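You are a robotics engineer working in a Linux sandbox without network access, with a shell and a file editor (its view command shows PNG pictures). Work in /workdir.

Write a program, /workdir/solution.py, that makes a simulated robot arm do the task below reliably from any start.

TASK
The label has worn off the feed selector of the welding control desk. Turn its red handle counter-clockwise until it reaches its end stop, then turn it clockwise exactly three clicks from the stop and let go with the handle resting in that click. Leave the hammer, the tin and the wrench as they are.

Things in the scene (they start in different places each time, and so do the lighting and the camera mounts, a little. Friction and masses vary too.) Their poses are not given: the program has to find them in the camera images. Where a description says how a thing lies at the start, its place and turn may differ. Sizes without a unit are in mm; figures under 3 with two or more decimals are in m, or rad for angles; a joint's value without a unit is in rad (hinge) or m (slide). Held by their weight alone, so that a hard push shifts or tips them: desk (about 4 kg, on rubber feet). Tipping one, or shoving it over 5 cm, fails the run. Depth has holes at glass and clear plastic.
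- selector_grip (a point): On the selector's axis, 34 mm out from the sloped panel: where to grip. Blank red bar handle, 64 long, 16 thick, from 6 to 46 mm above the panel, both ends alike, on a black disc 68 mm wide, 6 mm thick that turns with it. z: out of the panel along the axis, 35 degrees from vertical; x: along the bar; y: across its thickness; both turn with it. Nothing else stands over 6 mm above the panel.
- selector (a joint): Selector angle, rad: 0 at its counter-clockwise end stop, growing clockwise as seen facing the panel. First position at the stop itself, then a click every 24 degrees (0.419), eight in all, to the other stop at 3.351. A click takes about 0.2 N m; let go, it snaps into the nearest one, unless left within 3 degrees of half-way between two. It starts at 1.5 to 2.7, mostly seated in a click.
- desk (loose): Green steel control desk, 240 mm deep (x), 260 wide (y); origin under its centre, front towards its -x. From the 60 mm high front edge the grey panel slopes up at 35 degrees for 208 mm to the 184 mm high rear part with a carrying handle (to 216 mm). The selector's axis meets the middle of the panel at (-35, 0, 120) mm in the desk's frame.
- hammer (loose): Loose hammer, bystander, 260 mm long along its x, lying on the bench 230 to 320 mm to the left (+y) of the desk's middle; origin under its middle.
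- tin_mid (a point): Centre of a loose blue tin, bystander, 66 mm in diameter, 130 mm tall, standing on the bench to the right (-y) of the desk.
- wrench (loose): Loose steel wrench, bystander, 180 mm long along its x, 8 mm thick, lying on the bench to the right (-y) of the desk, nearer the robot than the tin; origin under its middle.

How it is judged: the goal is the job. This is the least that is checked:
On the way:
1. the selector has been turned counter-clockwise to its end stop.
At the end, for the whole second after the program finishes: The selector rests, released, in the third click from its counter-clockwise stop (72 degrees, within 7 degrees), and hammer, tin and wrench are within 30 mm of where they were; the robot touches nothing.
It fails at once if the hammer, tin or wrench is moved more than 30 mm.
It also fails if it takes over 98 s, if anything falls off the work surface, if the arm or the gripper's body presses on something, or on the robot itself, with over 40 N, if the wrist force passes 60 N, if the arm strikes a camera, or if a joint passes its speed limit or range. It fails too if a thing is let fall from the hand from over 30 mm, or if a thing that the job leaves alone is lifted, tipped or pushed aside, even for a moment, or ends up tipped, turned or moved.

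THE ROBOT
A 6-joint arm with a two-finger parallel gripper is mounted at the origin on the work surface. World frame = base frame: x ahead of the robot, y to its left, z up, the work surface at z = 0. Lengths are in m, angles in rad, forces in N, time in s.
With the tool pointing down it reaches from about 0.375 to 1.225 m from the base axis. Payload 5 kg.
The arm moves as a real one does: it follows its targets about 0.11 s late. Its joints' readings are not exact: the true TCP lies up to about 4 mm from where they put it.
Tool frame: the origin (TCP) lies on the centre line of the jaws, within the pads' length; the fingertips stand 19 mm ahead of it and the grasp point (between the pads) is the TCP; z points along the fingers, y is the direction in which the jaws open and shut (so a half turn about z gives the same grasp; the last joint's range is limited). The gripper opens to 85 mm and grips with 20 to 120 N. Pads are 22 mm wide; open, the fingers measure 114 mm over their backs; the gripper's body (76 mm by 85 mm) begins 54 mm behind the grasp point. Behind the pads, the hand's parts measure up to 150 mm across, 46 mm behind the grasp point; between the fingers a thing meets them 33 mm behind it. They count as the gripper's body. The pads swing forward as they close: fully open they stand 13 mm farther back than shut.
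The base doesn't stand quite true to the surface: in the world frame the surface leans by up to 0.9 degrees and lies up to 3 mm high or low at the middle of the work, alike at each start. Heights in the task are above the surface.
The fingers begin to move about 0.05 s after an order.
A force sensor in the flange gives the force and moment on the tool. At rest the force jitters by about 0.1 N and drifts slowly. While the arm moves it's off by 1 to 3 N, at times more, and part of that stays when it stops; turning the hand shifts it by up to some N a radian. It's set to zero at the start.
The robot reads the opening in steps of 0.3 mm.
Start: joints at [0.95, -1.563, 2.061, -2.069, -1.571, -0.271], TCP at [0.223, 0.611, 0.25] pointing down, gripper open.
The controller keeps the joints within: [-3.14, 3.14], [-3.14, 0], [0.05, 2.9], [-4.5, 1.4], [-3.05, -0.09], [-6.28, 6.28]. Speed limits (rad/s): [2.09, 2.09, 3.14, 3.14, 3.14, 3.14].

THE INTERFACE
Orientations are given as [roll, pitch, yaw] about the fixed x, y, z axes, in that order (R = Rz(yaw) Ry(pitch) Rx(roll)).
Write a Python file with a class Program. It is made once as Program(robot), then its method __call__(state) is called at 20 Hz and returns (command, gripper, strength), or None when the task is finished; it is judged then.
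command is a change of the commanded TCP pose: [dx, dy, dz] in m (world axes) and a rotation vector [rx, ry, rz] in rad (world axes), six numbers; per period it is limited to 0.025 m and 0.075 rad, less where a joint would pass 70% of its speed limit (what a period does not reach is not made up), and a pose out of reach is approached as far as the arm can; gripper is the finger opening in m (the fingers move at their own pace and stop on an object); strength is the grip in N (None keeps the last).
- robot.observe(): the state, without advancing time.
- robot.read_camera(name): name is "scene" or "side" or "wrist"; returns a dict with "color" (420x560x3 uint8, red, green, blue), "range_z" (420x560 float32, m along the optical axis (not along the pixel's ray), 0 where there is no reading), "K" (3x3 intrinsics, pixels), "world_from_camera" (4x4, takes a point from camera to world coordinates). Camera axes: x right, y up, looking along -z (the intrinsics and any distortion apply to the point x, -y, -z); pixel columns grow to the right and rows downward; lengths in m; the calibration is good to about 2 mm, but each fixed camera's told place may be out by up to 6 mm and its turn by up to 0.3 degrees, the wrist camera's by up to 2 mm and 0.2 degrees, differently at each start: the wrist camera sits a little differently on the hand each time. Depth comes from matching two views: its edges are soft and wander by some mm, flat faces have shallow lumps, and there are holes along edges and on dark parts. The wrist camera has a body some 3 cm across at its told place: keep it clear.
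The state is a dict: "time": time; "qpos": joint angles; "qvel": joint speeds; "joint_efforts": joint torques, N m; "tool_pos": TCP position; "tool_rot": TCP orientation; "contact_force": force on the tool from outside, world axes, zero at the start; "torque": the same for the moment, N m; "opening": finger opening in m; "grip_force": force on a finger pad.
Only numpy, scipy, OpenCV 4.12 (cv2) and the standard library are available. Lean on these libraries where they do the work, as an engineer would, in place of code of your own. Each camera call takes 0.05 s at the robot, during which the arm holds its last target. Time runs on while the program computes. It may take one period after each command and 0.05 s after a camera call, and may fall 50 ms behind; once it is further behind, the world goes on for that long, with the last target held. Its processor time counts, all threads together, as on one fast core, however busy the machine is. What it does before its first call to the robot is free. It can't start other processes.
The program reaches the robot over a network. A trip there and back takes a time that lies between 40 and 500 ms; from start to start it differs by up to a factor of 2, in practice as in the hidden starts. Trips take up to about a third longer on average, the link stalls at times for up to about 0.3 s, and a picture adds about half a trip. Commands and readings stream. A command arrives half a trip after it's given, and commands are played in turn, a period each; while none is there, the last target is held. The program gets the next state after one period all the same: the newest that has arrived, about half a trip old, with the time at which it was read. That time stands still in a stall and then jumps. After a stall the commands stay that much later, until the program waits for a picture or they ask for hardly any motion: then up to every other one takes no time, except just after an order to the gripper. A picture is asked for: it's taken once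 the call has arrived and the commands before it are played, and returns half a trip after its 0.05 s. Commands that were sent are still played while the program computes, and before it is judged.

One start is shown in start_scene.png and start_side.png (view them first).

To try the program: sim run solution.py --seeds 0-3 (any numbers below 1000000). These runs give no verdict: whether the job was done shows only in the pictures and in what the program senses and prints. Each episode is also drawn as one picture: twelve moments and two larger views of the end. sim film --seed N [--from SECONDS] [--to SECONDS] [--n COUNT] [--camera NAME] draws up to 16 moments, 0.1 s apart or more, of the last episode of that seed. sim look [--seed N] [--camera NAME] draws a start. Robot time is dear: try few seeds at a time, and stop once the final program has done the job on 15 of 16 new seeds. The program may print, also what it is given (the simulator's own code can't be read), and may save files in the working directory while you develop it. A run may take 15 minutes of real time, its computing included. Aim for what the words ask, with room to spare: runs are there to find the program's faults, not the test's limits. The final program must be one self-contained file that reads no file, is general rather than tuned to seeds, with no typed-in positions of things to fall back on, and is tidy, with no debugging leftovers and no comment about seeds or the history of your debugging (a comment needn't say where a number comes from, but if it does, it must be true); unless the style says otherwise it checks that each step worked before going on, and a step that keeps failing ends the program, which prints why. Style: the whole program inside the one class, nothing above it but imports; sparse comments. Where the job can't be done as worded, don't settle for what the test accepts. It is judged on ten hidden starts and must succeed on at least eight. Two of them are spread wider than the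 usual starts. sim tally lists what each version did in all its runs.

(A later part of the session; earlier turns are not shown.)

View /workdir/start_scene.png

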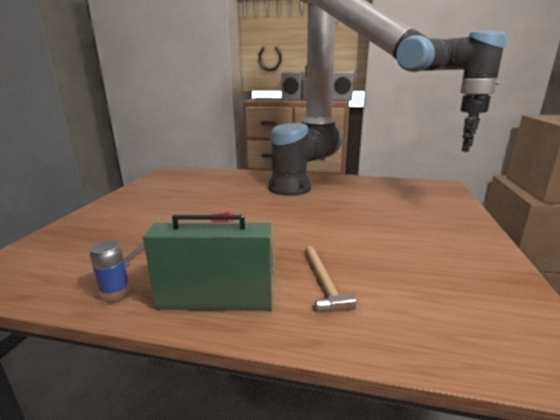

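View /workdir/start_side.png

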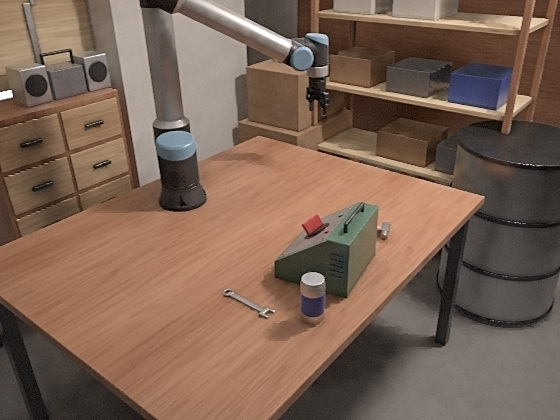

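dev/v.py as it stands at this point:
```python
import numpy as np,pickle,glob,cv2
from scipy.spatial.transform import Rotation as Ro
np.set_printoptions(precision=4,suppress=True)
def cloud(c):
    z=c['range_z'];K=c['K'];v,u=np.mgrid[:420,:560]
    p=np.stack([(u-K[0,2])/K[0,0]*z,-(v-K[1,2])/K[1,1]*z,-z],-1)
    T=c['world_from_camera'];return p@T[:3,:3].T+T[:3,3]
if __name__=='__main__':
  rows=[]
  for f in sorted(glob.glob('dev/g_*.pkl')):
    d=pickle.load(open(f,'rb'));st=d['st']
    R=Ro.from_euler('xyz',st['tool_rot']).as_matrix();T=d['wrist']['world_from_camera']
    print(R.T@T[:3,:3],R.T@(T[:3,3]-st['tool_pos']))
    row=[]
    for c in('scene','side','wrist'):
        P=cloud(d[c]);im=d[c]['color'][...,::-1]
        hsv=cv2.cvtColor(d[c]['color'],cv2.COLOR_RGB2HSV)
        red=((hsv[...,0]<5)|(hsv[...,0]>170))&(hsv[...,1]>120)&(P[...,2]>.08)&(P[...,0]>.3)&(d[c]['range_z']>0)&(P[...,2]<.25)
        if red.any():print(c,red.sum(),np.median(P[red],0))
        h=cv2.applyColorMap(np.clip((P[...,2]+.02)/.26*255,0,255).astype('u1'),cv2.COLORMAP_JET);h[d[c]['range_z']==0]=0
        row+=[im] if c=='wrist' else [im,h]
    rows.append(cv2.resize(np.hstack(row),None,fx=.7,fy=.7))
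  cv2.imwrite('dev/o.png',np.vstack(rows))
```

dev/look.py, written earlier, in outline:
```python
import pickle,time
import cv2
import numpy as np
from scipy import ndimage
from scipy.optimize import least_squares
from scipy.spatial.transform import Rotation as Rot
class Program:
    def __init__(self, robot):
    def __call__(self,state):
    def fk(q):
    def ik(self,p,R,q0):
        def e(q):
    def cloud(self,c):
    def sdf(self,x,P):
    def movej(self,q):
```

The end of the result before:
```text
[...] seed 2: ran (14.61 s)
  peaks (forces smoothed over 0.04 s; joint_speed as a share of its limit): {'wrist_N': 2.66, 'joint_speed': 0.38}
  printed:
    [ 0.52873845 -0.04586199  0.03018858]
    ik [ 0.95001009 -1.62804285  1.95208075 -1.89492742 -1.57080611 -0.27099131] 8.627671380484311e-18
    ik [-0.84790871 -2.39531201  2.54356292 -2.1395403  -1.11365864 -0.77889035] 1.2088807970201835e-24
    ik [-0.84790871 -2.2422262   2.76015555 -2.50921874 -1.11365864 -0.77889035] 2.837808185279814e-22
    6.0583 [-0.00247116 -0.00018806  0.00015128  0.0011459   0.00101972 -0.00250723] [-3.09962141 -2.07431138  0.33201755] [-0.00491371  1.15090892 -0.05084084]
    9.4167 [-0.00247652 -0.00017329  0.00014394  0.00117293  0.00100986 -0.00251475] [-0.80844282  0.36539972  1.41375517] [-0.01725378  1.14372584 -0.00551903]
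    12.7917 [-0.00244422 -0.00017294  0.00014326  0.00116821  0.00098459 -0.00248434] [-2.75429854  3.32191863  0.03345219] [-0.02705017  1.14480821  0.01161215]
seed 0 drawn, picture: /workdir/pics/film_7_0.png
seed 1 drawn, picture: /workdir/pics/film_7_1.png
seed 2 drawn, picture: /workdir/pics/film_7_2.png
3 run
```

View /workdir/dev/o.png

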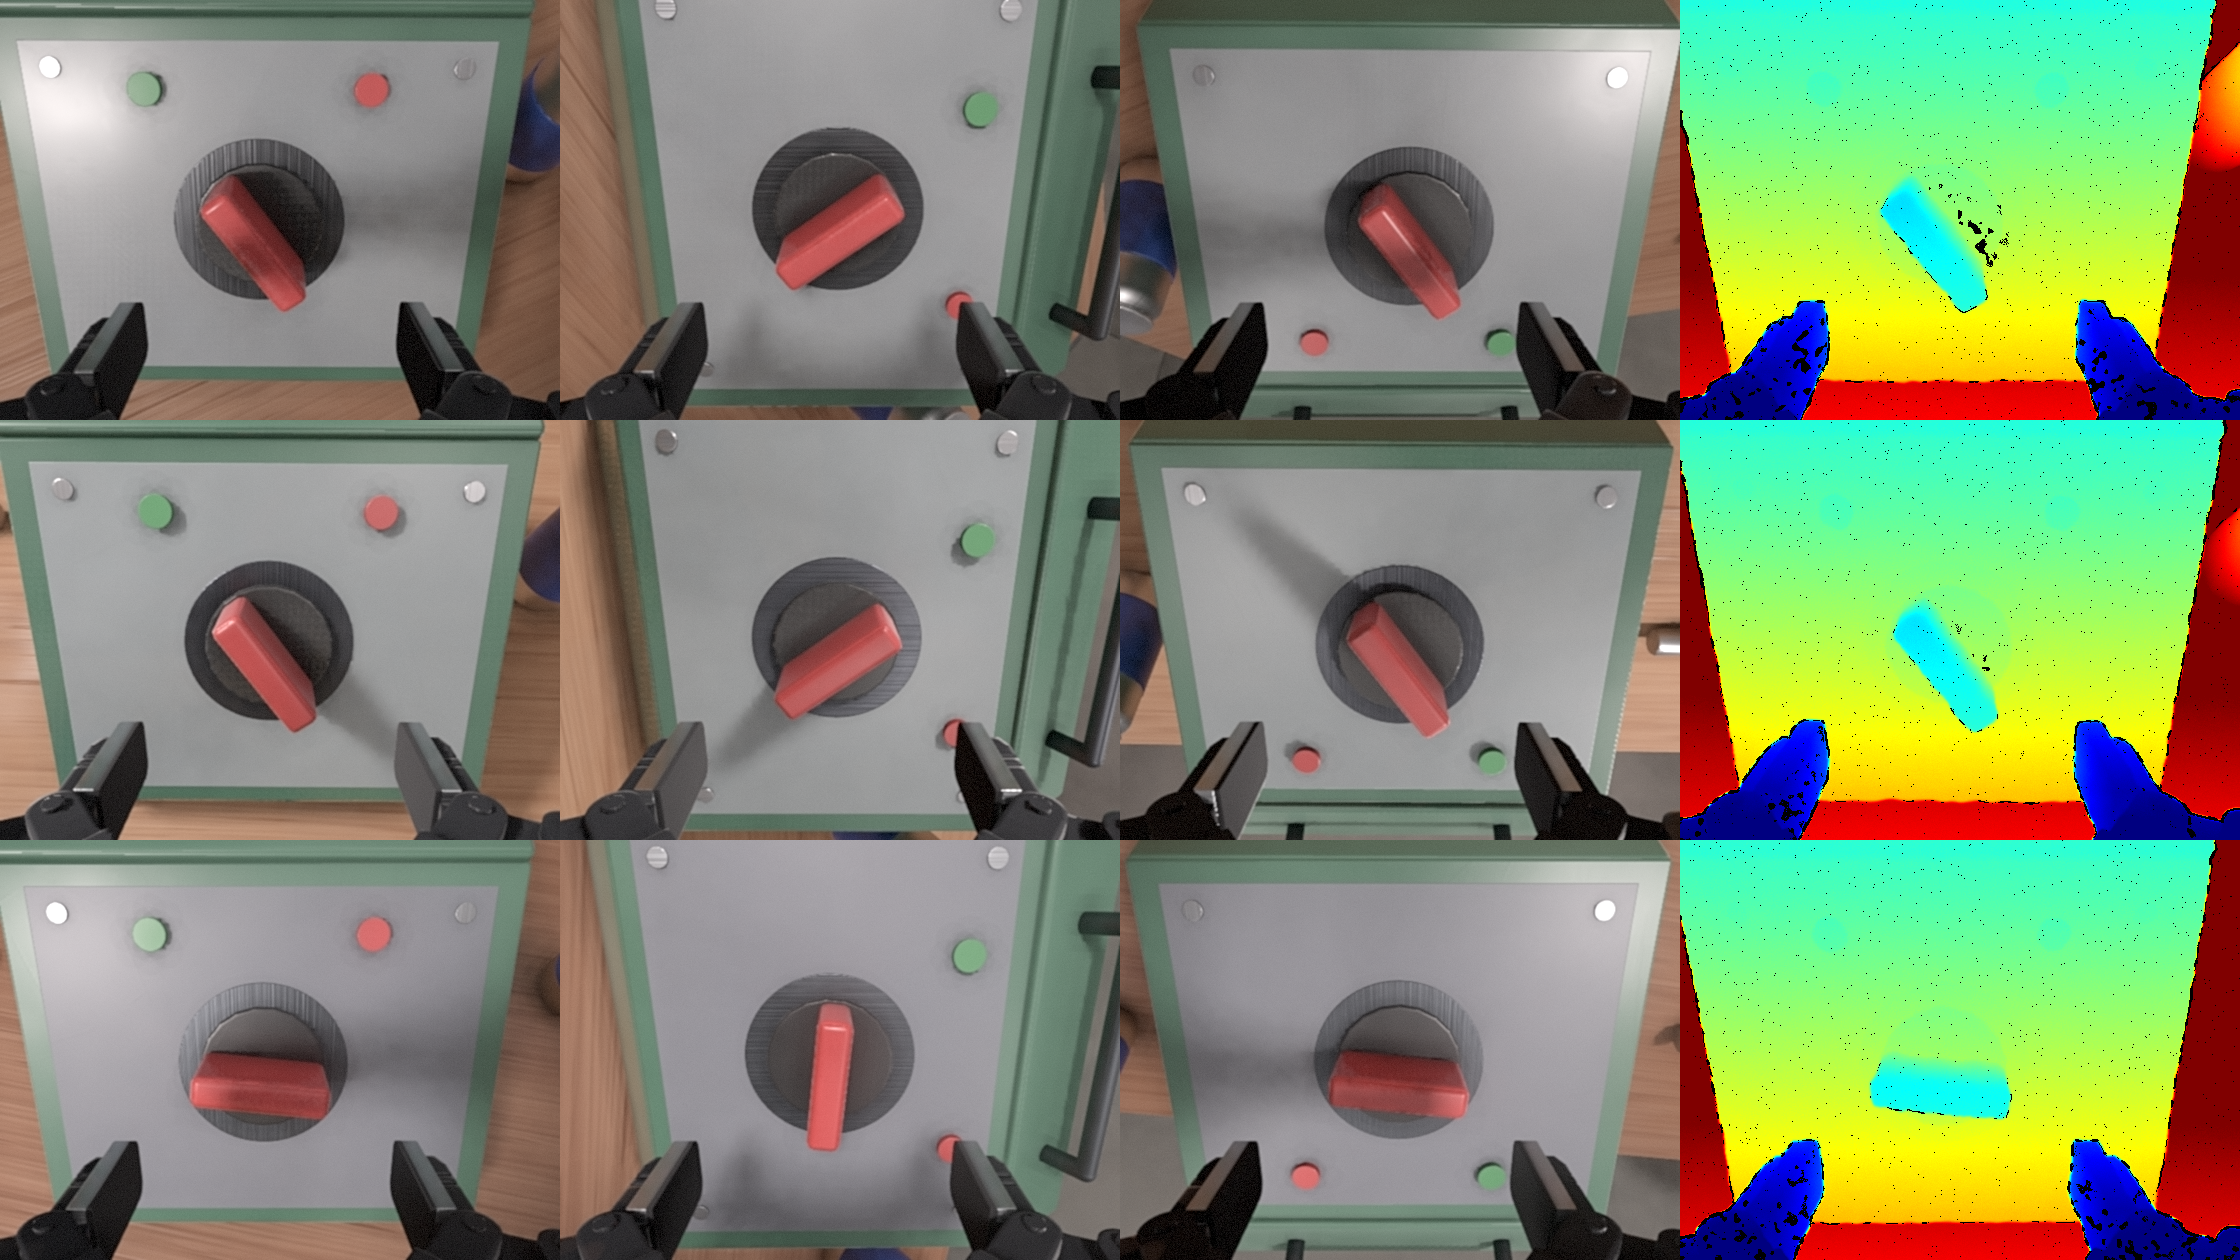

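```bash
cd /workdir; cat > dev/h.py <<'E'
from v import *
from scipy.optimize import least_squares
import itertools,time
def project(c,P):
    T=c['world_from_camera'];p=(P-T[:3,3])@T[:3,:3]*[1,-1,-1];u=p@c['K'].T;return u[:,:2]/u[:,2:]
def measure(c,o,F):
    P=cloud(c);L=(P-o)@F;ok=c['range_z']>0;r=np.hypot(L[...,0],L[...,1])
    Q=L[ok&(r>.055)&(abs(L[...,0])<.085)&(abs(L[...,1])<.11)&(abs(L[...,2])<.025)][::7]
    A=np.c_[Q[:,:2],np.ones(len(Q))]
    w=least_squares(lambda w:A@w-Q[:,2],np.zeros(3),loss='cauchy',f_scale=.001).x
    sd=np.std(A@w-Q[:,2])
    n=F@[-w[0],-w[1],1];n/=np.linalg.norm(n);o=o+F[:,2]*w[2]
    y=np.cross(n,F[:,0]);y/=np.linalg.norm(y);F=np.c_[np.cross(y,n),y,n]
    L=(P-o)@F;r=np.hypot(L[...,0],L[...,1])
    rgb=c['color'].astype('f4');red=(rgb[...,0]-rgb[...,1:].max(-1))/(rgb[...,0]+10)
    top=ok&(r<.07)&(L[...,2]>.03)&(L[...,2]<.06)&(red>.15)
    lv=np.median(red[top])
    k,lab=cv2.connectedComponents((red>.5*lv).astype('u1'))
    m=lab==np.bincount(lab[top],minlength=2)[1:].argmax()+1
    e=max(cv2.findContours(m.astype('u1'),cv2.RETR_EXTERNAL,cv2.CHAIN_APPROX_NONE)[0],key=len)[:,0].astype(float)
    xy=L[top][:,:2];d=np.linalg.eigh(np.cov(xy.T))[1][:,1]
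    box=np.array(list(itertools.product([-.029,.029],[-.005,.005],[.009,.043])))
    def res(x):
        u=project(c,o+(Ro.from_euler('z',x[2]).apply(box)+[x[0],x[1],0])@F.T)
        h=u[cv2.convexHull(u.astype('f4'),returnPoints=False)[:,0]]
        t=np.roll(h,-1,0)-h;v=e[:,None]-h
        s=np.clip((v*t).sum(-1)/(t*t).sum(-1),0,1)
        dist=np.linalg.norm(v-s[...,None]*t,axis=-1).min(1)
        inside=(t[:,0]*v[...,1]-t[:,1]*v[...,0]>0).all(1)
        return np.where(inside,-dist,dist)-x[3]
    f=least_squares(res,[*xy.mean(0),np.arctan2(d[1],d[0]),5],loss='soft_l1',x_scale=[.001,.001,.03,1])
    x=f.x
    print('  ',(o+F@[x[0],x[1],0])*1e3,n,'ang %.2f off %.2f rms %.2f lv %.2f sd %.2f top %.1f'%(np.degrees(x[2])%180,x[3],np.std(f.fun),lv,sd*1e3,1e3*np.percentile(L[top][:,2],75)))
    im=c['color'][...,::-1].copy();im[e[:,1].astype(int),e[:,0].astype(int)]=[0,255,0]
    return im[120:340,160:400]
rows=[]
for f in sorted(glob.glob('dev/w_*.pkl')):
    d=pickle.load(open(f,'rb'));x=d['x'];D=Ro.from_euler('z',x[2]).as_matrix();o=np.r_[x[:2],0]+D@[-.035,0,.12]
    F=D@Ro.from_euler('y',-35,degrees=True).as_matrix();print(o*1e3,F[:,2]);t=time.time()
    rows.append(np.hstack([measure(w,o,F) for w,s in d['w']]));print(time.time()-t)
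cv2.imwrite('dev/o.png',cv2.resize(np.vstack(rows),None,fx=2,fy=2))
E
python3 dev/h.py
```

View /workdir/dev/o.png

View /workdir/pics/film_7_0.png

```text
[ 442.8511 -154.2033  120.    ] [-0.5261  0.2284  0.8192]
   [ 445.0137 -146.1949  122.4481] [-0.5231  0.2267  0.8215] ang 35.75 off 6.68 rms 1.62 lv 0.52 sd 1.08 top 45.5
   [ 444.6141 -148.6512  122.8368] [-0.5179  0.2298  0.824 ] ang 35.69 off 6.59 rms 1.19 lv 0.52 sd 1.05 top 45.6
   [ 446.619  -148.8008  124.1412] [-0.5204  0.2344  0.8211] ang 35.91 off 6.22 rms 0.98 lv 0.48 sd 1.07 top 45.6
0.17229819297790527
[493.7544 -46.9184 120.    ] [-0.5733 -0.0173  0.8192]
   [491.6811 -43.6324 121.2814] [-0.5685 -0.0156  0.8226] ang 35.73 off 6.87 rms 1.75 lv 0.51 sd 1.11 top 45.4
   [492.7039 -46.1216 121.9579] [-0.5685 -0.0161  0.8225] ang 35.76 off 5.69 rms 0.98 lv 0.47 sd 1.02 top 45.4
   [494.3887 -45.326  123.1703] [-0.5683 -0.0163  0.8226] ang 35.60 off 5.70 rms 0.86 lv 0.46 sd 1.12 top 45.4
0.13691353797912598
[606.3518  83.0328 120.    ] [-0.5626 -0.1115  0.8192]
   [602.9609  88.9508 119.8796] [-0.5536 -0.1124  0.8252] ang 84.04 off 6.11 rms 1.15 lv 0.52 sd 1.17 top 45.5
   [602.5149  84.4863 118.9696] [-0.5529 -0.1093  0.826 ] ang 83.78 off 7.29 rms 1.50 lv 0.52 sd 1.09 top 45.6
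   [605.8283  84.0542 121.1996] [-0.5559 -0.1086  0.8241] ang 83.55 off 5.52 rms 0.82 lv 0.48 sd 1.07 top 45.4
0.1400752067565918
```

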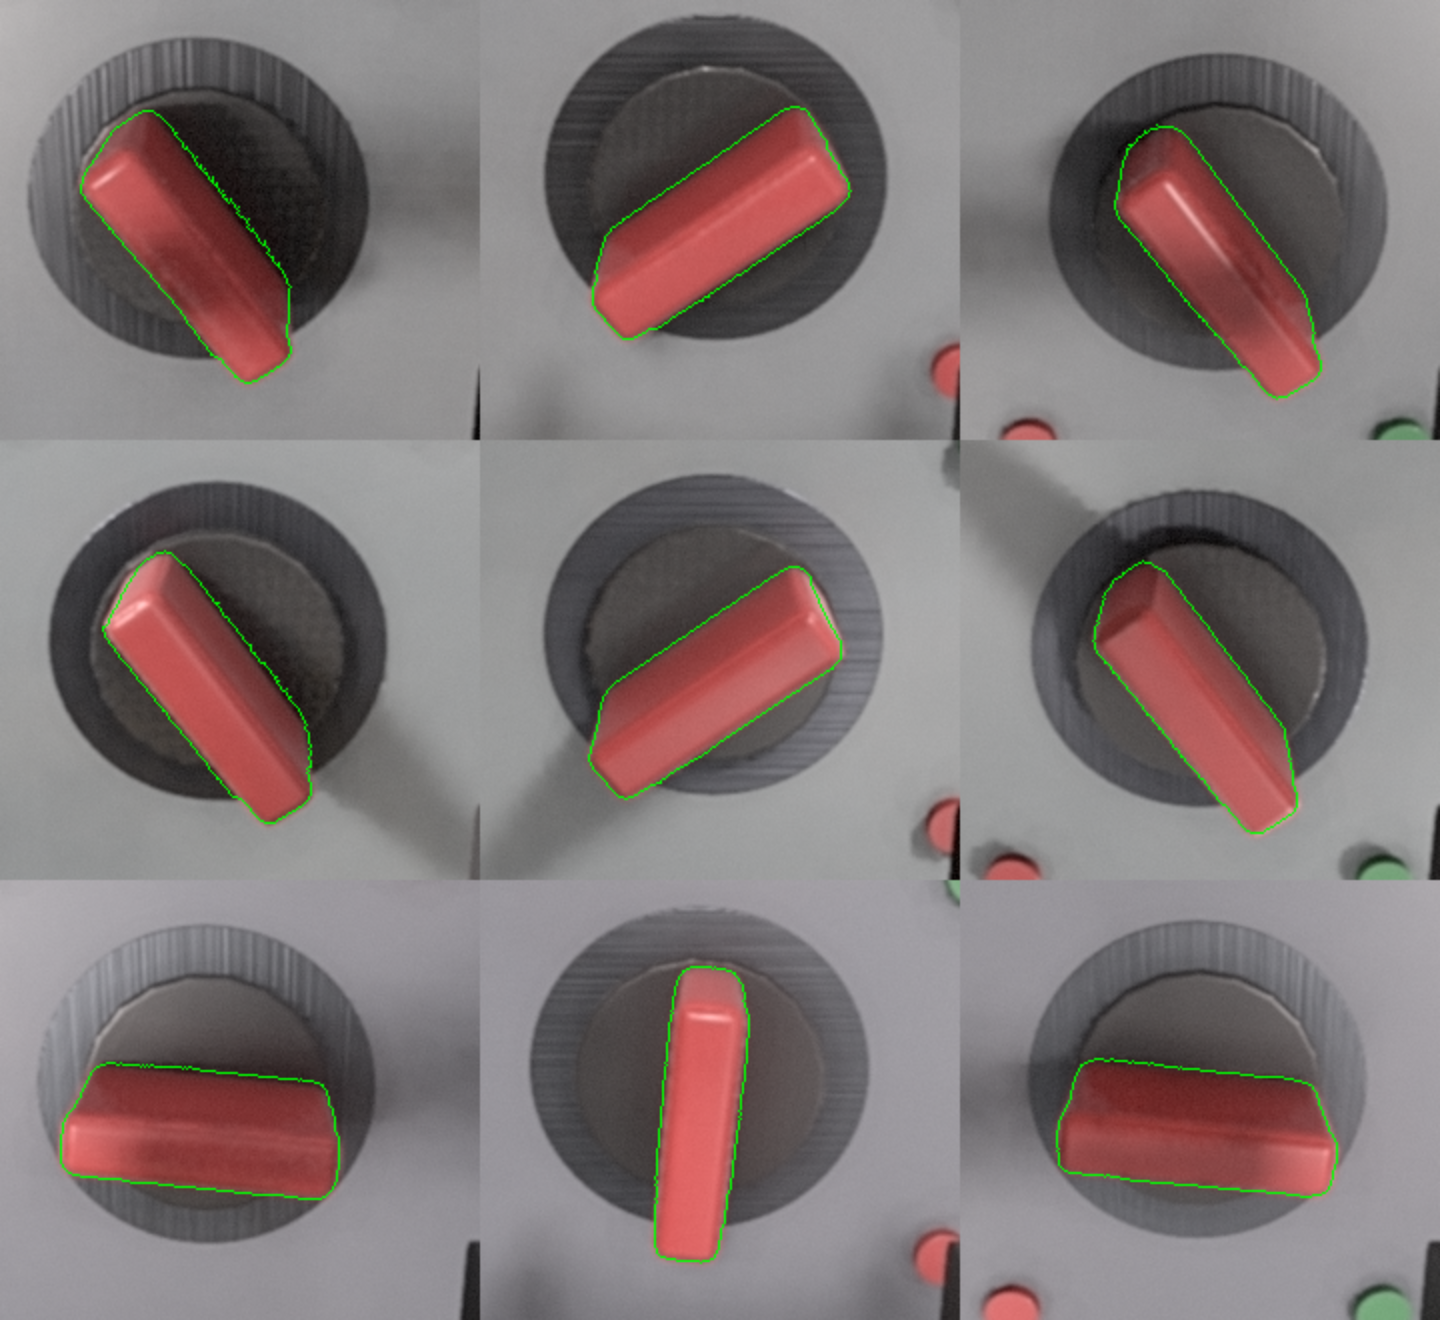

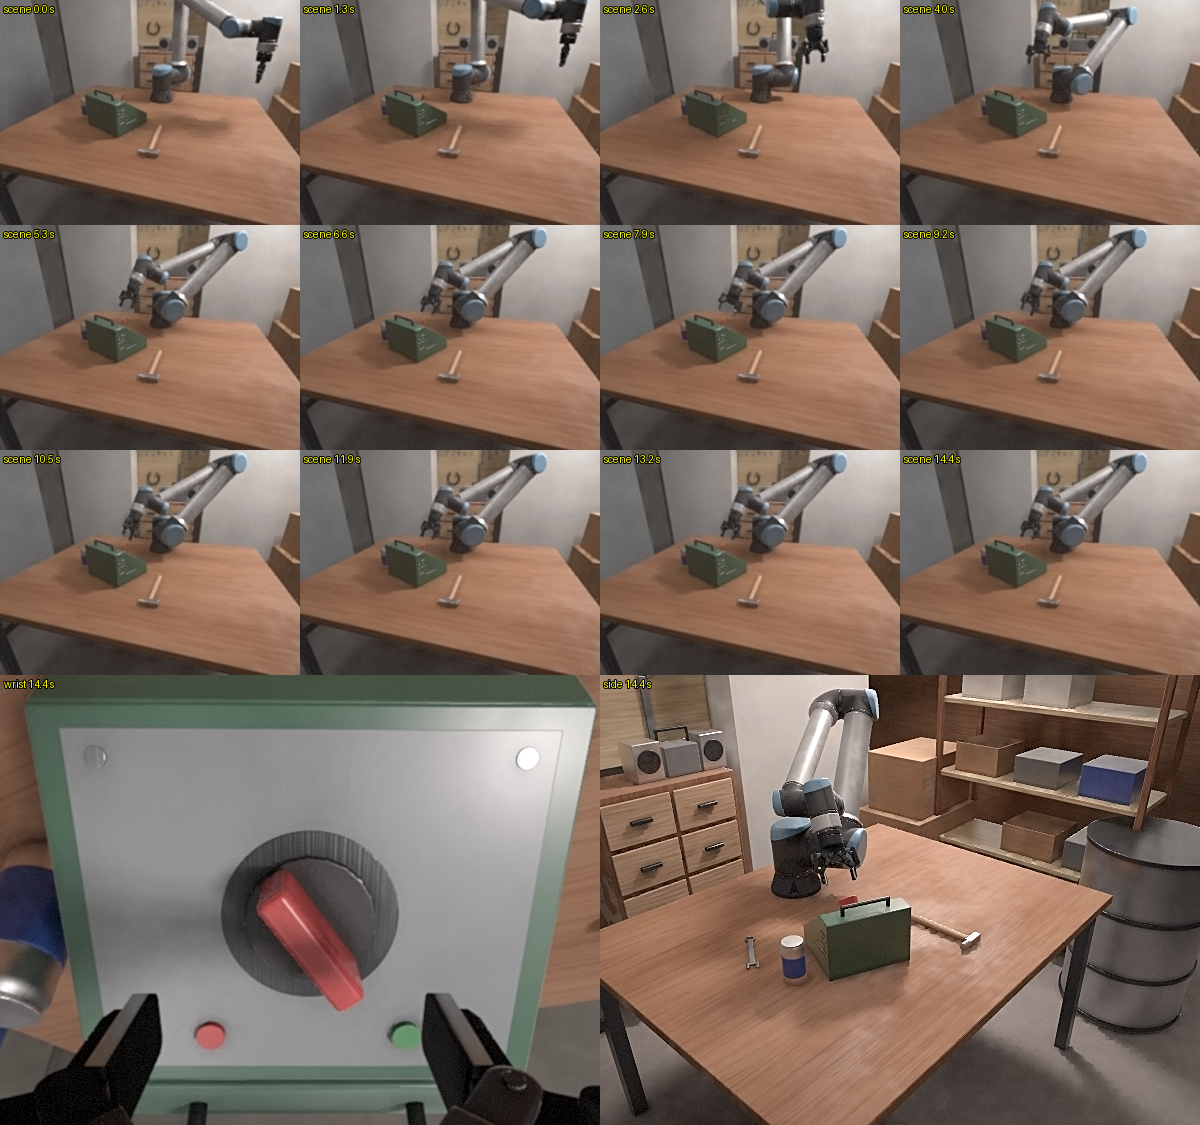

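```bash
cd /workdir; for e in "(rgb[...,0]+80)" "200"; do for t in .4 .5; do echo $e $t; sed "s/(rgb\[...,0\]+10)/$e/; s/red>.5\*lv/red>$t*lv/; s/red>.15/red>.1/" dev/h.py > dev/h2.py; python3 dev/h2.py | grep ang | cut -c1-35,60-; done; done
cat > dev/k.py <<'E'
import numpy as np,io,contextlib
from look import *
np.set_printoptions(precision=2,suppress=True)
p=Program(None)
for x,y,yaw in[(.475,-.168,-.41),(.5,.023,.32),(.47,0,0),(.45,0,0),(.43,0,0),(.47,0,.5),(.47,0,-.5),(.45,.2,-.5),(.45,-.2,.5),(.8,.2,-.5)]:
    D=Rot.from_euler('z',yaw).as_matrix();c=np.r_[x,y,0]+D@[-.035,0,.12];F=D@Rot.from_euler('y',-p.SLOPE).as_matrix()
    s=''
    for h in(.034,.064,.104):
        with contextlib.redirect_stdout(io.StringIO()): q=p.ik(c+F[:,2]*h,F@np.diag([1,-1,-1]),[-.5,-2.2,2.6,-2.5,-1.3,-.5])
        s+=str(q[:5])+'%.3f '%np.linalg.norm(p.fk(q)[0]-c-F[:,2]*h)
    print(x,y,yaw,s)
E
python3 dev/k.py
```

```text
(rgb[...,0]+80) .4
   [ 445.0603 -145.7795  122.3632] ] ang 35.62 off 6.13 rms 1.03 lv 0.36 sd 1.08 top 45.5
   [ 444.7416 -148.6402  122.914 ] ] ang 35.67 off 6.23 rms 0.85 lv 0.39 sd 1.05 top 45.6
   [ 446.9663 -148.69    124.3296] ] ang 35.79 off 6.12 rms 0.84 lv 0.33 sd 1.07 top 45.6
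   [491.9097 -43.1685 121.4482] [-0ng 35.71 off 6.30 rms 1.06 lv 0.37 sd 1.11 top 45.4
   [492.88   -46.0855 122.0804] [-0ng 35.70 off 5.73 rms 0.64 lv 0.34 sd 1.02 top 45.4
   [494.7187 -45.1959 123.4009] [-0ng 35.61 off 5.72 rms 0.77 lv 0.33 sd 1.12 top 45.4
   [602.7875  88.9807 119.7673] [-0ng 84.04 off 5.99 rms 0.84 lv 0.36 sd 1.17 top 45.5
   [602.5186  84.6223 118.9901] [-0ng 83.82 off 7.14 rms 1.28 lv 0.39 sd 1.09 top 45.6
   [605.9317  84.1225 121.2783] [-0ng 83.57 off 5.61 rms 0.64 lv 0.34 sd 1.07 top 45.4
(rgb[...,0]+80) .5
   [ 445.0333 -145.7683  122.3429] ] ang 35.65 off 5.51 rms 1.06 lv 0.36 sd 1.08 top 45.5
   [ 444.7088 -148.6771  122.9036] ] ang 35.71 off 5.60 rms 0.89 lv 0.39 sd 1.05 top 45.6
   [ 447.0683 -148.6704  124.3887] ] ang 35.74 off 5.52 rms 0.85 lv 0.33 sd 1.07 top 45.6
   [491.7716 -43.1541 121.3531] [-0ng 35.50 off 5.57 rms 1.16 lv 0.37 sd 1.11 top 45.4
   [492.802  -46.2027 122.0242] [-0ng 35.79 off 5.07 rms 0.74 lv 0.34 sd 1.02 top 45.4
   [494.7308 -45.1723 123.4098] [-0ng 35.53 off 5.01 rms 0.73 lv 0.33 sd 1.12 top 45.4
   [602.7462  89.0265 119.7459] [-0ng 83.92 off 5.41 rms 0.86 lv 0.36 sd 1.17 top 45.5
   [602.494   84.5658 118.9661] [-0ng 83.86 off 6.44 rms 1.28 lv 0.39 sd 1.09 top 45.6
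   [605.9604  84.1916 121.3067] [-0ng 83.56 off 5.02 rms 0.68 lv 0.34 sd 1.07 top 45.4
200 .4
   [ 444.9378 -145.5035  122.209 ] ] ang 35.64 off 5.28 rms 0.63 lv 0.38 sd 1.08 top 45.5
   [ 444.6972 -148.7581  122.9189] ] ang 35.69 off 4.91 rms 0.57 lv 0.54 sd 1.05 top 45.6
   [ 447.4623 -148.5681  124.6092] ] ang 35.68 off 5.23 rms 0.68 lv 0.38 sd 1.07 top 45.6
   [491.7096 -42.9313 121.3145] [-0ng 35.59 off 4.74 rms 0.58 lv 0.47 sd 1.11 top 45.4
   [492.9968 -46.1677 122.1595] [-0ng 35.73 off 4.87 rms 0.44 lv 0.44 sd 1.02 top 45.4
   [495.1821 -44.9686 123.7256] [-0ng 35.58 off 4.71 rms 0.60 lv 0.43 sd 1.12 top 45.4
   [602.5616  89.0491 119.6251] [-0ng 84.00 off 5.17 rms 0.64 lv 0.40 sd 1.17 top 45.5
   [602.5243  84.59   118.9896] [-0ng 83.79 off 5.88 rms 1.03 lv 0.59 sd 1.09 top 45.6
   [606.1039  84.3517 121.4246] [-0ng 83.59 off 4.98 rms 0.56 lv 0.37 sd 1.07 top 45.4
200 .5
   [ 444.8607 -145.4364  122.1414] ] ang 35.66 off 4.58 rms 0.65 lv 0.38 sd 1.08 top 45.5
   [ 444.649  -148.7991  122.9   ] ] ang 35.63 off 4.19 rms 0.60 lv 0.54 sd 1.05 top 45.6
   [ 447.7149 -148.5214  124.7559] ] ang 35.61 off 4.56 rms 0.82 lv 0.38 sd 1.07 top 45.6
   [491.5938 -42.7552 121.2378] [-0ng 35.52 off 3.82 rms 0.67 lv 0.47 sd 1.11 top 45.4
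   [493.0031 -46.24   122.1625] [-0ng 35.73 off 4.22 rms 0.44 lv 0.44 sd 1.02 top 45.4
   [495.3528 -44.8993 123.8449] [-0ng 35.54 off 4.00 rms 0.61 lv 0.43 sd 1.12 top 45.4
   [602.5151  89.0832 119.5985] [-0ng 84.06 off 4.52 rms 0.64 lv 0.40 sd 1.17 top 45.5
   [602.531   84.457  118.9765] [-0ng 83.76 off 5.24 rms 1.13 lv 0.59 sd 1.09 top 45.6
   [606.1644  84.3926 121.4708] [-0ng 83.56 off 4.28 rms 0.64 lv 0.37 sd 1.07 top 45.4
0.475 -0.168 -0.41 [-0.92 -1.94  2.83 -3.01 -1.29]0.000 [-0.96 -2.12  2.83 -2.81 -1.27]0.000 [-1.02 -2.35  2.8  -2.54 -1.24]0.000 
0.5 0.023 0.32 [-0.75 -2.04  2.8  -2.66 -1.04]0.000 [-0.81 -2.2   2.79 -2.45 -1.02]0.000 [-0.91 -2.39  2.75 -2.16 -1.  ]0.000 
0.47 0 0 [-0.73 -2.17  2.88 -2.76 -1.18]0.000 [-0.8  -2.39  2.86 -2.49 -1.15]0.000 [-0.91 -2.65  2.81 -2.14 -1.1 ]0.000 
0.45 0 0 [-0.81 -2.34  2.9  -2.58 -1.14]0.000 [-0.89 -2.58  2.87 -2.27 -1.11]0.000 [-1.05 -2.84  2.8  -1.86 -1.05]0.000 
0.43 0 0 [-0.91 -2.56  2.91 -2.33 -1.1 ]0.000 [-1.03 -2.8   2.86 -1.97 -1.06]0.000 [-1.31 -3.08  2.75 -1.42 -0.98]0.000 
0.47 0 0.5 [-0.95 -2.15  2.77 -2.28 -0.97]0.000 [-1.02 -2.27  2.74 -2.08 -0.96]0.000 [-1.12 -2.4   2.69 -1.83 -0.96]0.000 
0.47 0 -0.5 [-0.27 -1.88  2.82 -3.11 -1.7 ]0.000 [-0.26 -2.02  2.81 -2.96 -1.71]0.000 [-0.23 -2.19  2.79 -2.76 -1.72]0.000 
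0.45 0.2 -0.5 [ 0.4  -1.7   2.65 -2.94 -2.04]0.000 [ 0.43 -1.78  2.64 -2.82 -2.05]0.000 [ 0.49 -1.87  2.61 -2.67 -2.07]0.000 
0.45 -0.2 0.5 [-1.29 -1.88  2.6  -2.14 -0.98]0.000 [-1.34 -1.94  2.57 -2.01 -0.99]0.000 [-1.4  -2.01  2.53 -1.86 -1.  ]0.000 
0.8 0.2 -0.5 [ 0.2  -1.24  2.13 -2.96 -1.95]0.000 [ 0.21 -1.29  2.14 -2.91 -1.96]0.000 [ 0.24 -1.35  2.15 -2.84 -1.97]0.000
```

```bash
cd /workdir; cat > solution.py <<'E'
import itertools

import cv2
import numpy as np
from scipy import ndimage
from scipy.optimize import least_squares
from scipy.spatial.transform import Rotation


class Program:
    """Turns the selector to its counter-clockwise stop, then three clicks back.

    The panel frame has x up the slope and z out along the selector's axis.
    Angles about that axis are counter-clockwise positive.
    """

    DT = 0.05
    OPEN = 0.085
    STRENGTH = 40.0
    SLOPE = np.radians(35)
    CLICK = np.radians(24)
    GRIP_HEIGHT = 0.034
    VIEW_HEIGHT = 0.084
    TRAVEL_Z = 0.34
    STOP_TORQUE = 0.7
    JOINT_LOW = np.array([-3.14, -3.14, 0.05, -4.5, -3.05, -6.28])
    JOINT_HIGH = np.array([3.14, 0.0, 2.9, 1.4, -0.09, 6.28])

    class Failure(Exception):
        pass

    def __init__(self, robot):
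        self.robot = robot
        self.opening = self.OPEN
        self.steps = self.run()

    def __call__(self, state):
        self.state = state
        try:
            return next(self.steps), self.opening, self.STRENGTH
        except StopIteration:
            return None

    # The job

    def run(self):
        self.sync()
        try:
            self.find_desk()
            yield from self.approach()
            yield from self.survey()
            yield from self.find_stop()
            yield from self.set_clicks(3)
            print("Done: the handle rests three clicks from the stop.")
        except self.Failure as why:
            print("Giving up:", why)
            yield from self.release()

    def approach(self):
        pos, rot = self.hand_pose(self.VIEW_HEIGHT, 0.0)
        down = Rotation.from_euler("xyz", [np.pi, 0, np.arctan2(rot[1, 0], rot[0, 0])]).as_matrix()
        lifted = self.ik(np.r_[self.pos[:2], self.TRAVEL_Z], self.rot, self.state["qpos"])
        swing = np.arctan2(pos[1], pos[0]) - np.arctan2(self.pos[1], self.pos[0])
        above = self.ik(np.r_[self.centre[:2], self.TRAVEL_Z], down, lifted + [swing, 0, 0, 0, 0, 0])
        view = self.ik(pos, rot, above)
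        for a, b in itertools.pairwise([self.state["qpos"], lifted, above, view]):
            yield from self.move_joints(a, b)
        yield from self.settle()
        self.sync()
        self.roll = 0.0
        yield from self.move(self.VIEW_HEIGHT, 0.0)

    def survey(self):
        # Views half a turn apart cancel the error of the camera's mount.
        first = self.look()
        yield from self.move(self.VIEW_HEIGHT, self.roll - np.pi)
        second = self.look()
        if np.linalg.norm(first[0] - second[0]) > 0.012:
            raise self.Failure("two views of the handle disagree")
        self.centre = (first[0] + second[0]) / 2
        self.panel = self.tilted(self.panel, first[1] + second[1])
        self.bar = second[2]

    def find_stop(self):
        yield from self.grasp()
        start = self.roll
        while self.resistance() < self.STOP_TORQUE:
            if self.roll - start > 8 * self.CLICK + 0.3:
                raise self.Failure("no end stop within the selector's range")
            yield self.turn(0.15 * self.DT)
        yield from self.settle()
        while self.resistance() > 0.2:
            yield self.turn(-0.1 * self.DT)
        yield from self.release()
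        self.bar = self.stop = self.look()[2]

    def set_clicks(self, clicks):
        goal = self.stop - clicks * self.CLICK
        for attempt in range(3):
            yield from self.grasp()
            for step in np.diff(self.ramp(self.wrap(goal - self.bar), 0.4)):
                yield self.turn(step)
            yield from self.release()
            self.bar = self.look()[2]
            if abs(self.wrap(goal - self.bar)) < np.radians(4):
                return
        raise self.Failure("the handle does not rest in the wanted click")

    # Holding the handle

    def grasp(self):
        roll = self.roll + self.wrap(self.bar - self.roll)
        yield from self.move(self.VIEW_HEIGHT, roll)
        yield from self.move(self.GRIP_HEIGHT, roll)
        self.zero_force, self.zero_torque = self.state["contact_force"], self.state["torque"]
        self.opening = 0.0
        for _ in range(40):
            yield np.zeros(6)

    def release(self):
        yield from self.settle()
        self.opening = self.OPEN
        for _ in range(30):
            yield np.zeros(6)
        yield from self.move(self.VIEW_HEIGHT, self.roll)

    def resistance(self):
        return -(self.state["torque"] - self.zero_torque) @ self.panel[:, 2]

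    def turn(self, step):
        self.roll += step
        return self.command(*self.hand_pose(self.GRIP_HEIGHT, self.roll))

    # Seeing

    def find_desk(self):
        points = []
        for name in ("scene", "side"):
            image = self.robot.read_camera(name)
            points.append(self.cloud(image)[image["range_z"] > 0])
        p = np.vstack(points)
        reach = np.hypot(p[:, 0], p[:, 1])
        p = p[(p[:, 2] > 0.04) & (p[:, 2] < 0.19) & (p[:, 0] > 0.15) & (reach > 0.25) & (reach < 1.15)]
        cells = ((p[:, :2] + 1.2) / 0.02).astype(int)
        grid = np.zeros((120, 120))
        np.add.at(grid, tuple(cells.T), 1)
        labels = ndimage.label(grid >= 4, np.ones((3, 3)))[0][tuple(cells.T)]
        fits = []
        for label in np.argsort(-np.bincount(labels)[1:])[:3] + 1:
            middle = np.median(p[labels == label, :2], axis=0)
            near = p[np.linalg.norm(p[:, :2] - middle, axis=1) < 0.3][::8]
            for yaw in np.radians([-70, -35, 0, 35, 70]):
                guess = [*(middle - 0.08 * np.array([np.cos(yaw), np.sin(yaw)])), yaw]
                fit = least_squares(self.desk_distance, guess, args=(near,), loss="cauchy",
                                    f_scale=0.006, x_scale=[1, 1, 8], max_nfev=40)
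                fits.append((np.sum(abs(fit.fun) < 0.008), fit.x))
        support, (x, y, yaw) = max(fits, key=lambda fit: fit[0], default=(0, np.zeros(3)))
        if support < 150:
            raise self.Failure("the desk is not to be seen")
        self.centre = [x, y, 0] + Rotation.from_euler("z", yaw).apply([-0.035, 0, 0.12])
        self.panel = Rotation.from_euler("yz", [-self.SLOPE, yaw]).as_matrix()

    def desk_distance(self, pose, points):
        x, y, z = Rotation.from_euler("z", -pose[2]).apply(points - [pose[0], pose[1], 0]).T
        slope = (z - 0.12) * np.cos(self.SLOPE) - (x + 0.035) * np.sin(self.SLOPE)
        return np.max([abs(x) - 0.12, abs(y) - 0.13, z - 0.184, slope], axis=0)

    def look(self):
        """The selector's centre on the panel, its axis and the bar's angle."""
        for _ in range(3):
            found = self.find_handle(self.robot.read_camera("wrist"))
            if found:
                return found
        raise self.Failure("the handle is not to be seen")

    def find_handle(self, image):
        cloud, valid = self.cloud(image), image["range_z"] > 0
        local = (cloud - self.centre) @ self.panel
        radius = np.hypot(local[..., 0], local[..., 1])
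        flat = local[valid & (radius > 0.055) & (abs(local) < [0.085, 0.11, 0.025]).all(-1)][::7]
        if len(flat) < 500:
            return None
        plane = least_squares(lambda w: flat[:, :2] @ w[:2] + w[2] - flat[:, 2], np.zeros(3),
                              loss="cauchy", f_scale=0.001).x
        origin = self.centre + self.panel[:, 2] * plane[2]
        frame = self.tilted(self.panel, self.panel @ [-plane[0], -plane[1], 1])
        local = (cloud - origin) @ frame

        rgb = image["color"].astype(np.float32)
        red = rgb[..., 0] - rgb[..., 1:].max(-1)
        top = valid & (radius < 0.07) & (abs(local[..., 2] - 0.045) < 0.012) & (red > 15)
        if top.sum() < 300:
            return None
        labels = cv2.connectedComponents(np.uint8(red > 0.4 * np.median(red[top])))[1]
        mask = np.uint8(labels == np.bincount(labels[top])[1:].argmax() + 1)
        outline = max(cv2.findContours(mask, cv2.RETR_EXTERNAL, cv2.CHAIN_APPROX_NONE)[0], key=len)[::2, 0]

        # The bar is matched as a smaller box whose outline is grown to round its edges.
        box = np.array(list(itertools.product([-0.029, 0.029], [-0.005, 0.005], [0.009, 0.043])))

        def misfit(v):
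            corners = origin + (Rotation.from_euler("z", v[2]).apply(box) + [v[0], v[1], 0]) @ frame.T
            hull = cv2.convexHull(np.float32(self.project(image, corners)))
            return np.array([cv2.pointPolygonTest(hull, pixel, True) for pixel in pixels]) + v[3]

        pixels = outline.astype(float).tolist()
        xy = local[top][:, :2]
        along = np.linalg.eigh(np.cov(xy.T))[1][:, 1]
        guess = np.array([*xy.mean(0), np.arctan2(along[1], along[0]), 5.0])
        scale = np.array([0.001, 0.001, 0.03, 1.0])
        fit = least_squares(lambda v: misfit(guess + (v - 10) * scale), np.full(4, 10.0),
                            loss="cauchy", diff_step=0.002)
        x, y, angle, _ = guess + (fit.x - 10) * scale
        self.dbg = (np.median(abs(fit.fun)), _)
        if np.median(abs(fit.fun)) > 2.0:
            return None
        return origin + frame @ [x, y, 0], frame[:, 2], angle

    @staticmethod
    def cloud(image):
        depth, k, pose = image["range_z"], image["K"], image["world_from_camera"]
        v, u = np.indices(depth.shape)
        points = np.stack([(u - k[0, 2]) / k[0, 0] * depth, (k[1, 2] - v) / k[1, 1] * depth, -depth], -1)
        return points @ pose[:3, :3].T + pose[:3, 3]

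    @staticmethod
    def project(image, points):
        pose = image["world_from_camera"]
        pixels = ((points - pose[:3, 3]) @ pose[:3, :3] * [1, -1, -1]) @ image["K"].T
        return pixels[:, :2] / pixels[:, 2:]

    # Moving

    def hand_pose(self, height, roll):
        rot = self.panel @ Rotation.from_euler("xz", [np.pi, roll]).as_matrix()
        return self.centre + height * self.panel[:, 2], rot

    def sync(self):
        self.pos = np.array(self.state["tool_pos"])
        self.rot = Rotation.from_euler("xyz", self.state["tool_rot"]).as_matrix()

    def command(self, pos, rot):
        change = np.r_[pos - self.pos, Rotation.from_matrix(rot @ self.rot.T).as_rotvec()]
        self.pos, self.rot = pos, rot
        return change

    def move(self, height, roll):
        pos0, roll0 = self.pos, self.roll
        pos, rot0 = self.hand_pose(height, roll0)
        tilt = Rotation.from_matrix(self.rot @ rot0.T).as_rotvec()
        seconds = max(np.linalg.norm(pos - pos0) / 0.06, abs(roll - roll0) / 1.2, np.linalg.norm(tilt) / 0.2)
        for s in self.ramp(1.0, 1 / max(seconds, 0.2))[1:]:
            self.roll = roll0 + s * (roll - roll0)
            rot = Rotation.from_rotvec((1 - s) * tilt).as_matrix() @ self.hand_pose(height, self.roll)[1]
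            yield self.command(pos0 + s * (pos - pos0), rot)
        yield from self.settle()

    def move_joints(self, start, end):
        self.pos, self.rot = self.fk(start)
        for s in self.ramp(1.0, 0.6 / max(abs(end - start).max(), 0.3))[1:]:
            yield self.command(*self.fk(start + s * (end - start)))

    def settle(self):
        for _ in range(20):
            yield np.zeros(6)

    def ramp(self, distance, peak_speed):
        s = np.linspace(0, 1, int(1.5 * abs(distance) / peak_speed / self.DT) + 3)
        return distance * s * s * (3 - 2 * s)

    @staticmethod
    def fk(q):
        pose = np.diag([-1.0, -1.0, 1.0, 1.0])
        links = [(0.181, 0, 1), (0, -0.613, 0), (0, -0.571, 0), (0.174, 0, 1), (0.12, 0, -1), (0.27, 0, 0)]
        for angle, (d, a, sa) in zip(q - [0, 0, 0, 0, 0, np.pi / 2], links):
            c, s, ca = np.cos(angle), np.sin(angle), 1 - abs(sa)
            pose = pose @ [[c, -s * ca, s * sa, a * c], [s, c * ca, -c * sa, a * s], [0, sa, ca, d], [0, 0, 0, 1]]
        return pose[:3, 3], pose[:3, :3]

    def ik(self, pos, rot, guess):
        def error(q):
            p, r = self.fk(q)
            return np.r_[p - pos, 0.3 * Rotation.from_matrix(r @ rot.T).as_rotvec()]

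        low, high = self.JOINT_LOW + 0.005, self.JOINT_HIGH - 0.005
        fit = least_squares(error, np.clip(guess, low, high), bounds=(low, high))
        if np.linalg.norm(fit.fun) > 0.005:
            raise self.Failure("the selector is out of reach")
        return fit.x

    @staticmethod
    def tilted(frame, normal):
        return Rotation.align_vectors(normal, frame[:, 2])[0].as_matrix() @ frame

    @staticmethod
    def wrap(angle):
        """Both ends of the bar are alike, so angles count modulo half a turn."""
        return (angle + np.pi / 2) % np.pi - np.pi / 2
E
cat > dev/mk.sh <<'E'
# builds a logging variant of solution.py
cat solution.py > dev/logged.py
cat >> dev/logged.py <<'F'

import pickle,sys
Base=Program
class Program(Base):
    log=None
    def __call__(self,state):
        if self.log is None: self.log=[];self.ims=[]
        r=Base.__call__(self,state)
        g=self.steps;names=[]
        while g is not None and getattr(g,'gi_frame',None) is not None: names.append(g.gi_code.co_name);g=g.gi_yieldfrom
        self.log.append(dict(state,ph='/'.join(names[1:]),roll=getattr(self,'roll',0),cpos=self.pos,cmd=self.opening))
        if r is None:
            pickle.dump(dict(log=self.log,panel=self.panel,centre=self.centre,ims=self.ims),open('/workdir/dev/log_%d.pkl'%(self.x0*1e4),'wb'))
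        return r
    def find_desk(self):
        r=Base.find_desk(self);self.x0=self.centre[0];print('desk',self.centre.round(4),np.degrees(np.arctan2(self.panel[1,0],self.panel[0,0])).round(1),'log',int(self.x0*1e4),'t',self.robot.observe()['time']);return r
    def find_handle(self,im):
        r=Base.find_handle(self,im);self.ims.append((im,self.centre,self.panel))
        print('t %.1f'%self.state['time'],None if r is None else ((r[0]*1e3).round(1),r[1].round(3),'bar %.1f'%(np.degrees(r[2])%180)),np.round(getattr(self,'dbg',0),2),'q',self.state['qpos'].round(2));return r
F
E
cat > dev/plot.py <<'E'
import sys,pickle,numpy as np,cv2
from scipy.spatial.transform import Rotation as Ro
def panel(t,ys,title,W=950,H=190):
    im=np.full((H,W,3),255,'u1');lo=min(y.min() for y in ys);hi=max(y.max() for y in ys)+1e-9
    Y=lambda y:H-8-(y-lo)/(hi-lo)*(H-16);X=lambda x:50+(x-t[0])/(t[-1]-t[0])*(W-55)
    for v in np.linspace(lo,hi,5):
        cv2.line(im,(50,int(Y(v))),(W,int(Y(v))),(225,)*3);cv2.putText(im,'%.2f'%v,(0,int(Y(v))+4),0,.38,(0,0,0))
    for x in range(int(t[0])//5*5+5,int(t[-1]),5):
        cv2.line(im,(int(X(x)),0),(int(X(x)),H),(225,)*3);cv2.putText(im,str(x),(int(X(x)),H-2),0,.35,(0,0,0))
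    for y,c in zip(ys,[(0,0,220),(0,150,0),(220,0,0)]):cv2.polylines(im,[np.c_[X(t),Y(y)].astype('i4')],False,c,1,cv2.LINE_AA)
    cv2.putText(im,title,(60,15),0,.5,(0,0,0));return im
cols=[]
for f in sys.argv[1:]:
    d=pickle.load(open('dev/log_%s.pkl'%f,'rb'));L=[l for l in d['log'] if 'approach' not in l['ph']];F=d['panel'];g=lambda k:np.array([l[k] for l in L])
    t=g('time');R=F.T@Ro.from_euler('xyz',g('tool_rot')).as_matrix();roll=np.unwrap(np.arctan2(R[:,1,0],R[:,0,0]))
    roll+=np.round((g('roll')[0]-roll[0])/2/np.pi)*2*np.pi
    f0=g('contact_force')@F;tq=g('torque')@F
    cols.append(np.vstack([panel(t,[roll,g('roll')],f+' roll'),panel(t,[tq[:,2]],'axial torque'),panel(t,list(f0.T),'force (panel)'),panel(t,list(((g('tool_pos')-d['centre'])@F*1e3).T[:2])+[(g('tool_pos')-g('cpos'))@F[:,2]*0],'pos'),panel(t,[np.minimum(g('opening')*1e3,30),g('grip_force')],'opening, grip')]))
cv2.imwrite('dev/o.png',np.vstack([np.hstack((cols+[cols[0]*0])[i:i+2]) for i in range(0,len(cols),2)]))
E
sh dev/mk.sh; sim run dev/logged.py --seeds 0-1
```

```text
seed 0: ran (63.75 s, 0.06 s of it while the program computed)
  peaks (forces smoothed over 0.04 s; joint_speed as a share of its limit): {'wrist_N': 19.87, 'joint_speed': 0.37}
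  printed:
    desk [ 0.4429 -0.1542  0.12  ] -23.4 log 4428 t 0.5917
    t 10.3 (array([ 444.9, -145.9,  122.2]), array([-0.523,  0.227,  0.822]), 'bar 35.5') [0.42 5.69] q [-0.99 -2.24  2.82 -2.68 -1.25 -0.49]
    t 15.6 (array([ 447.3, -148.7,  124.5]), array([-0.52 ,  0.235,  0.821]), 'bar 35.6') [0.39 5.79] q [-0.99 -2.24  2.82 -2.68 -1.25  2.65]
    t 46.5 (array([ 444.7, -145.8,  121.9]), array([-0.523,  0.227,  0.822]), 'bar 179.3') [0.48 6.46] q [-0.95 -2.23  2.81 -2.69 -1.28 -0.42]
    t 62.0 (array([ 447.1, -144.7,  123.1]), array([-0.525,  0.23 ,  0.82 ]), 'bar 107.8') [0.36 6.74] q [-0.95 -2.23  2.81 -2.69 -1.28  0.81]
    Done: the handle rests three clicks from the stop.
seed 1: ran (59.73 s, 0.17 s of it while the program computed)
  peaks (forces smoothed over 0.04 s; joint_speed as a share of its limit): {'wrist_N': 10.92, 'joint_speed': 0.37}
  printed:
    desk [0.6064 0.0831 0.12  ] 11.2 log 6064 t 0.9
    t 9.8 (array([602.7,  88.9, 119.7]), array([-0.553, -0.112,  0.825]), 'bar 83.9') [0.38 5.55] q [-0.33 -1.73  2.61 -2.99 -1.28 -0.45]
    t 15.2 (array([606.2,  84.1, 121.3]), array([-0.556, -0.108,  0.824]), 'bar 83.9') [0.36 5.39] q [-0.33 -1.73  2.61 -2.99 -1.28  2.7 ]
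    t 41.9 (array([602.4,  89. , 119.5]), array([-0.553, -0.112,  0.825]), 'bar 0.0') [0.52 6.16] q [-0.32 -1.74  2.6  -2.97 -1.29 -0.41]
    t 57.7 (array([605.9,  88.1, 121.7]), array([-0.555, -0.112,  0.824]), 'bar 107.9') [0.44 7.13] q [-0.32 -1.74  2.6  -2.97 -1.29  0.82]
    Done: the handle rests three clicks from the stop.
seed 0 drawn, picture: /workdir/pics/film_9_0.png
seed 1 drawn, picture: /workdir/pics/film_9_1.png
2 run
```

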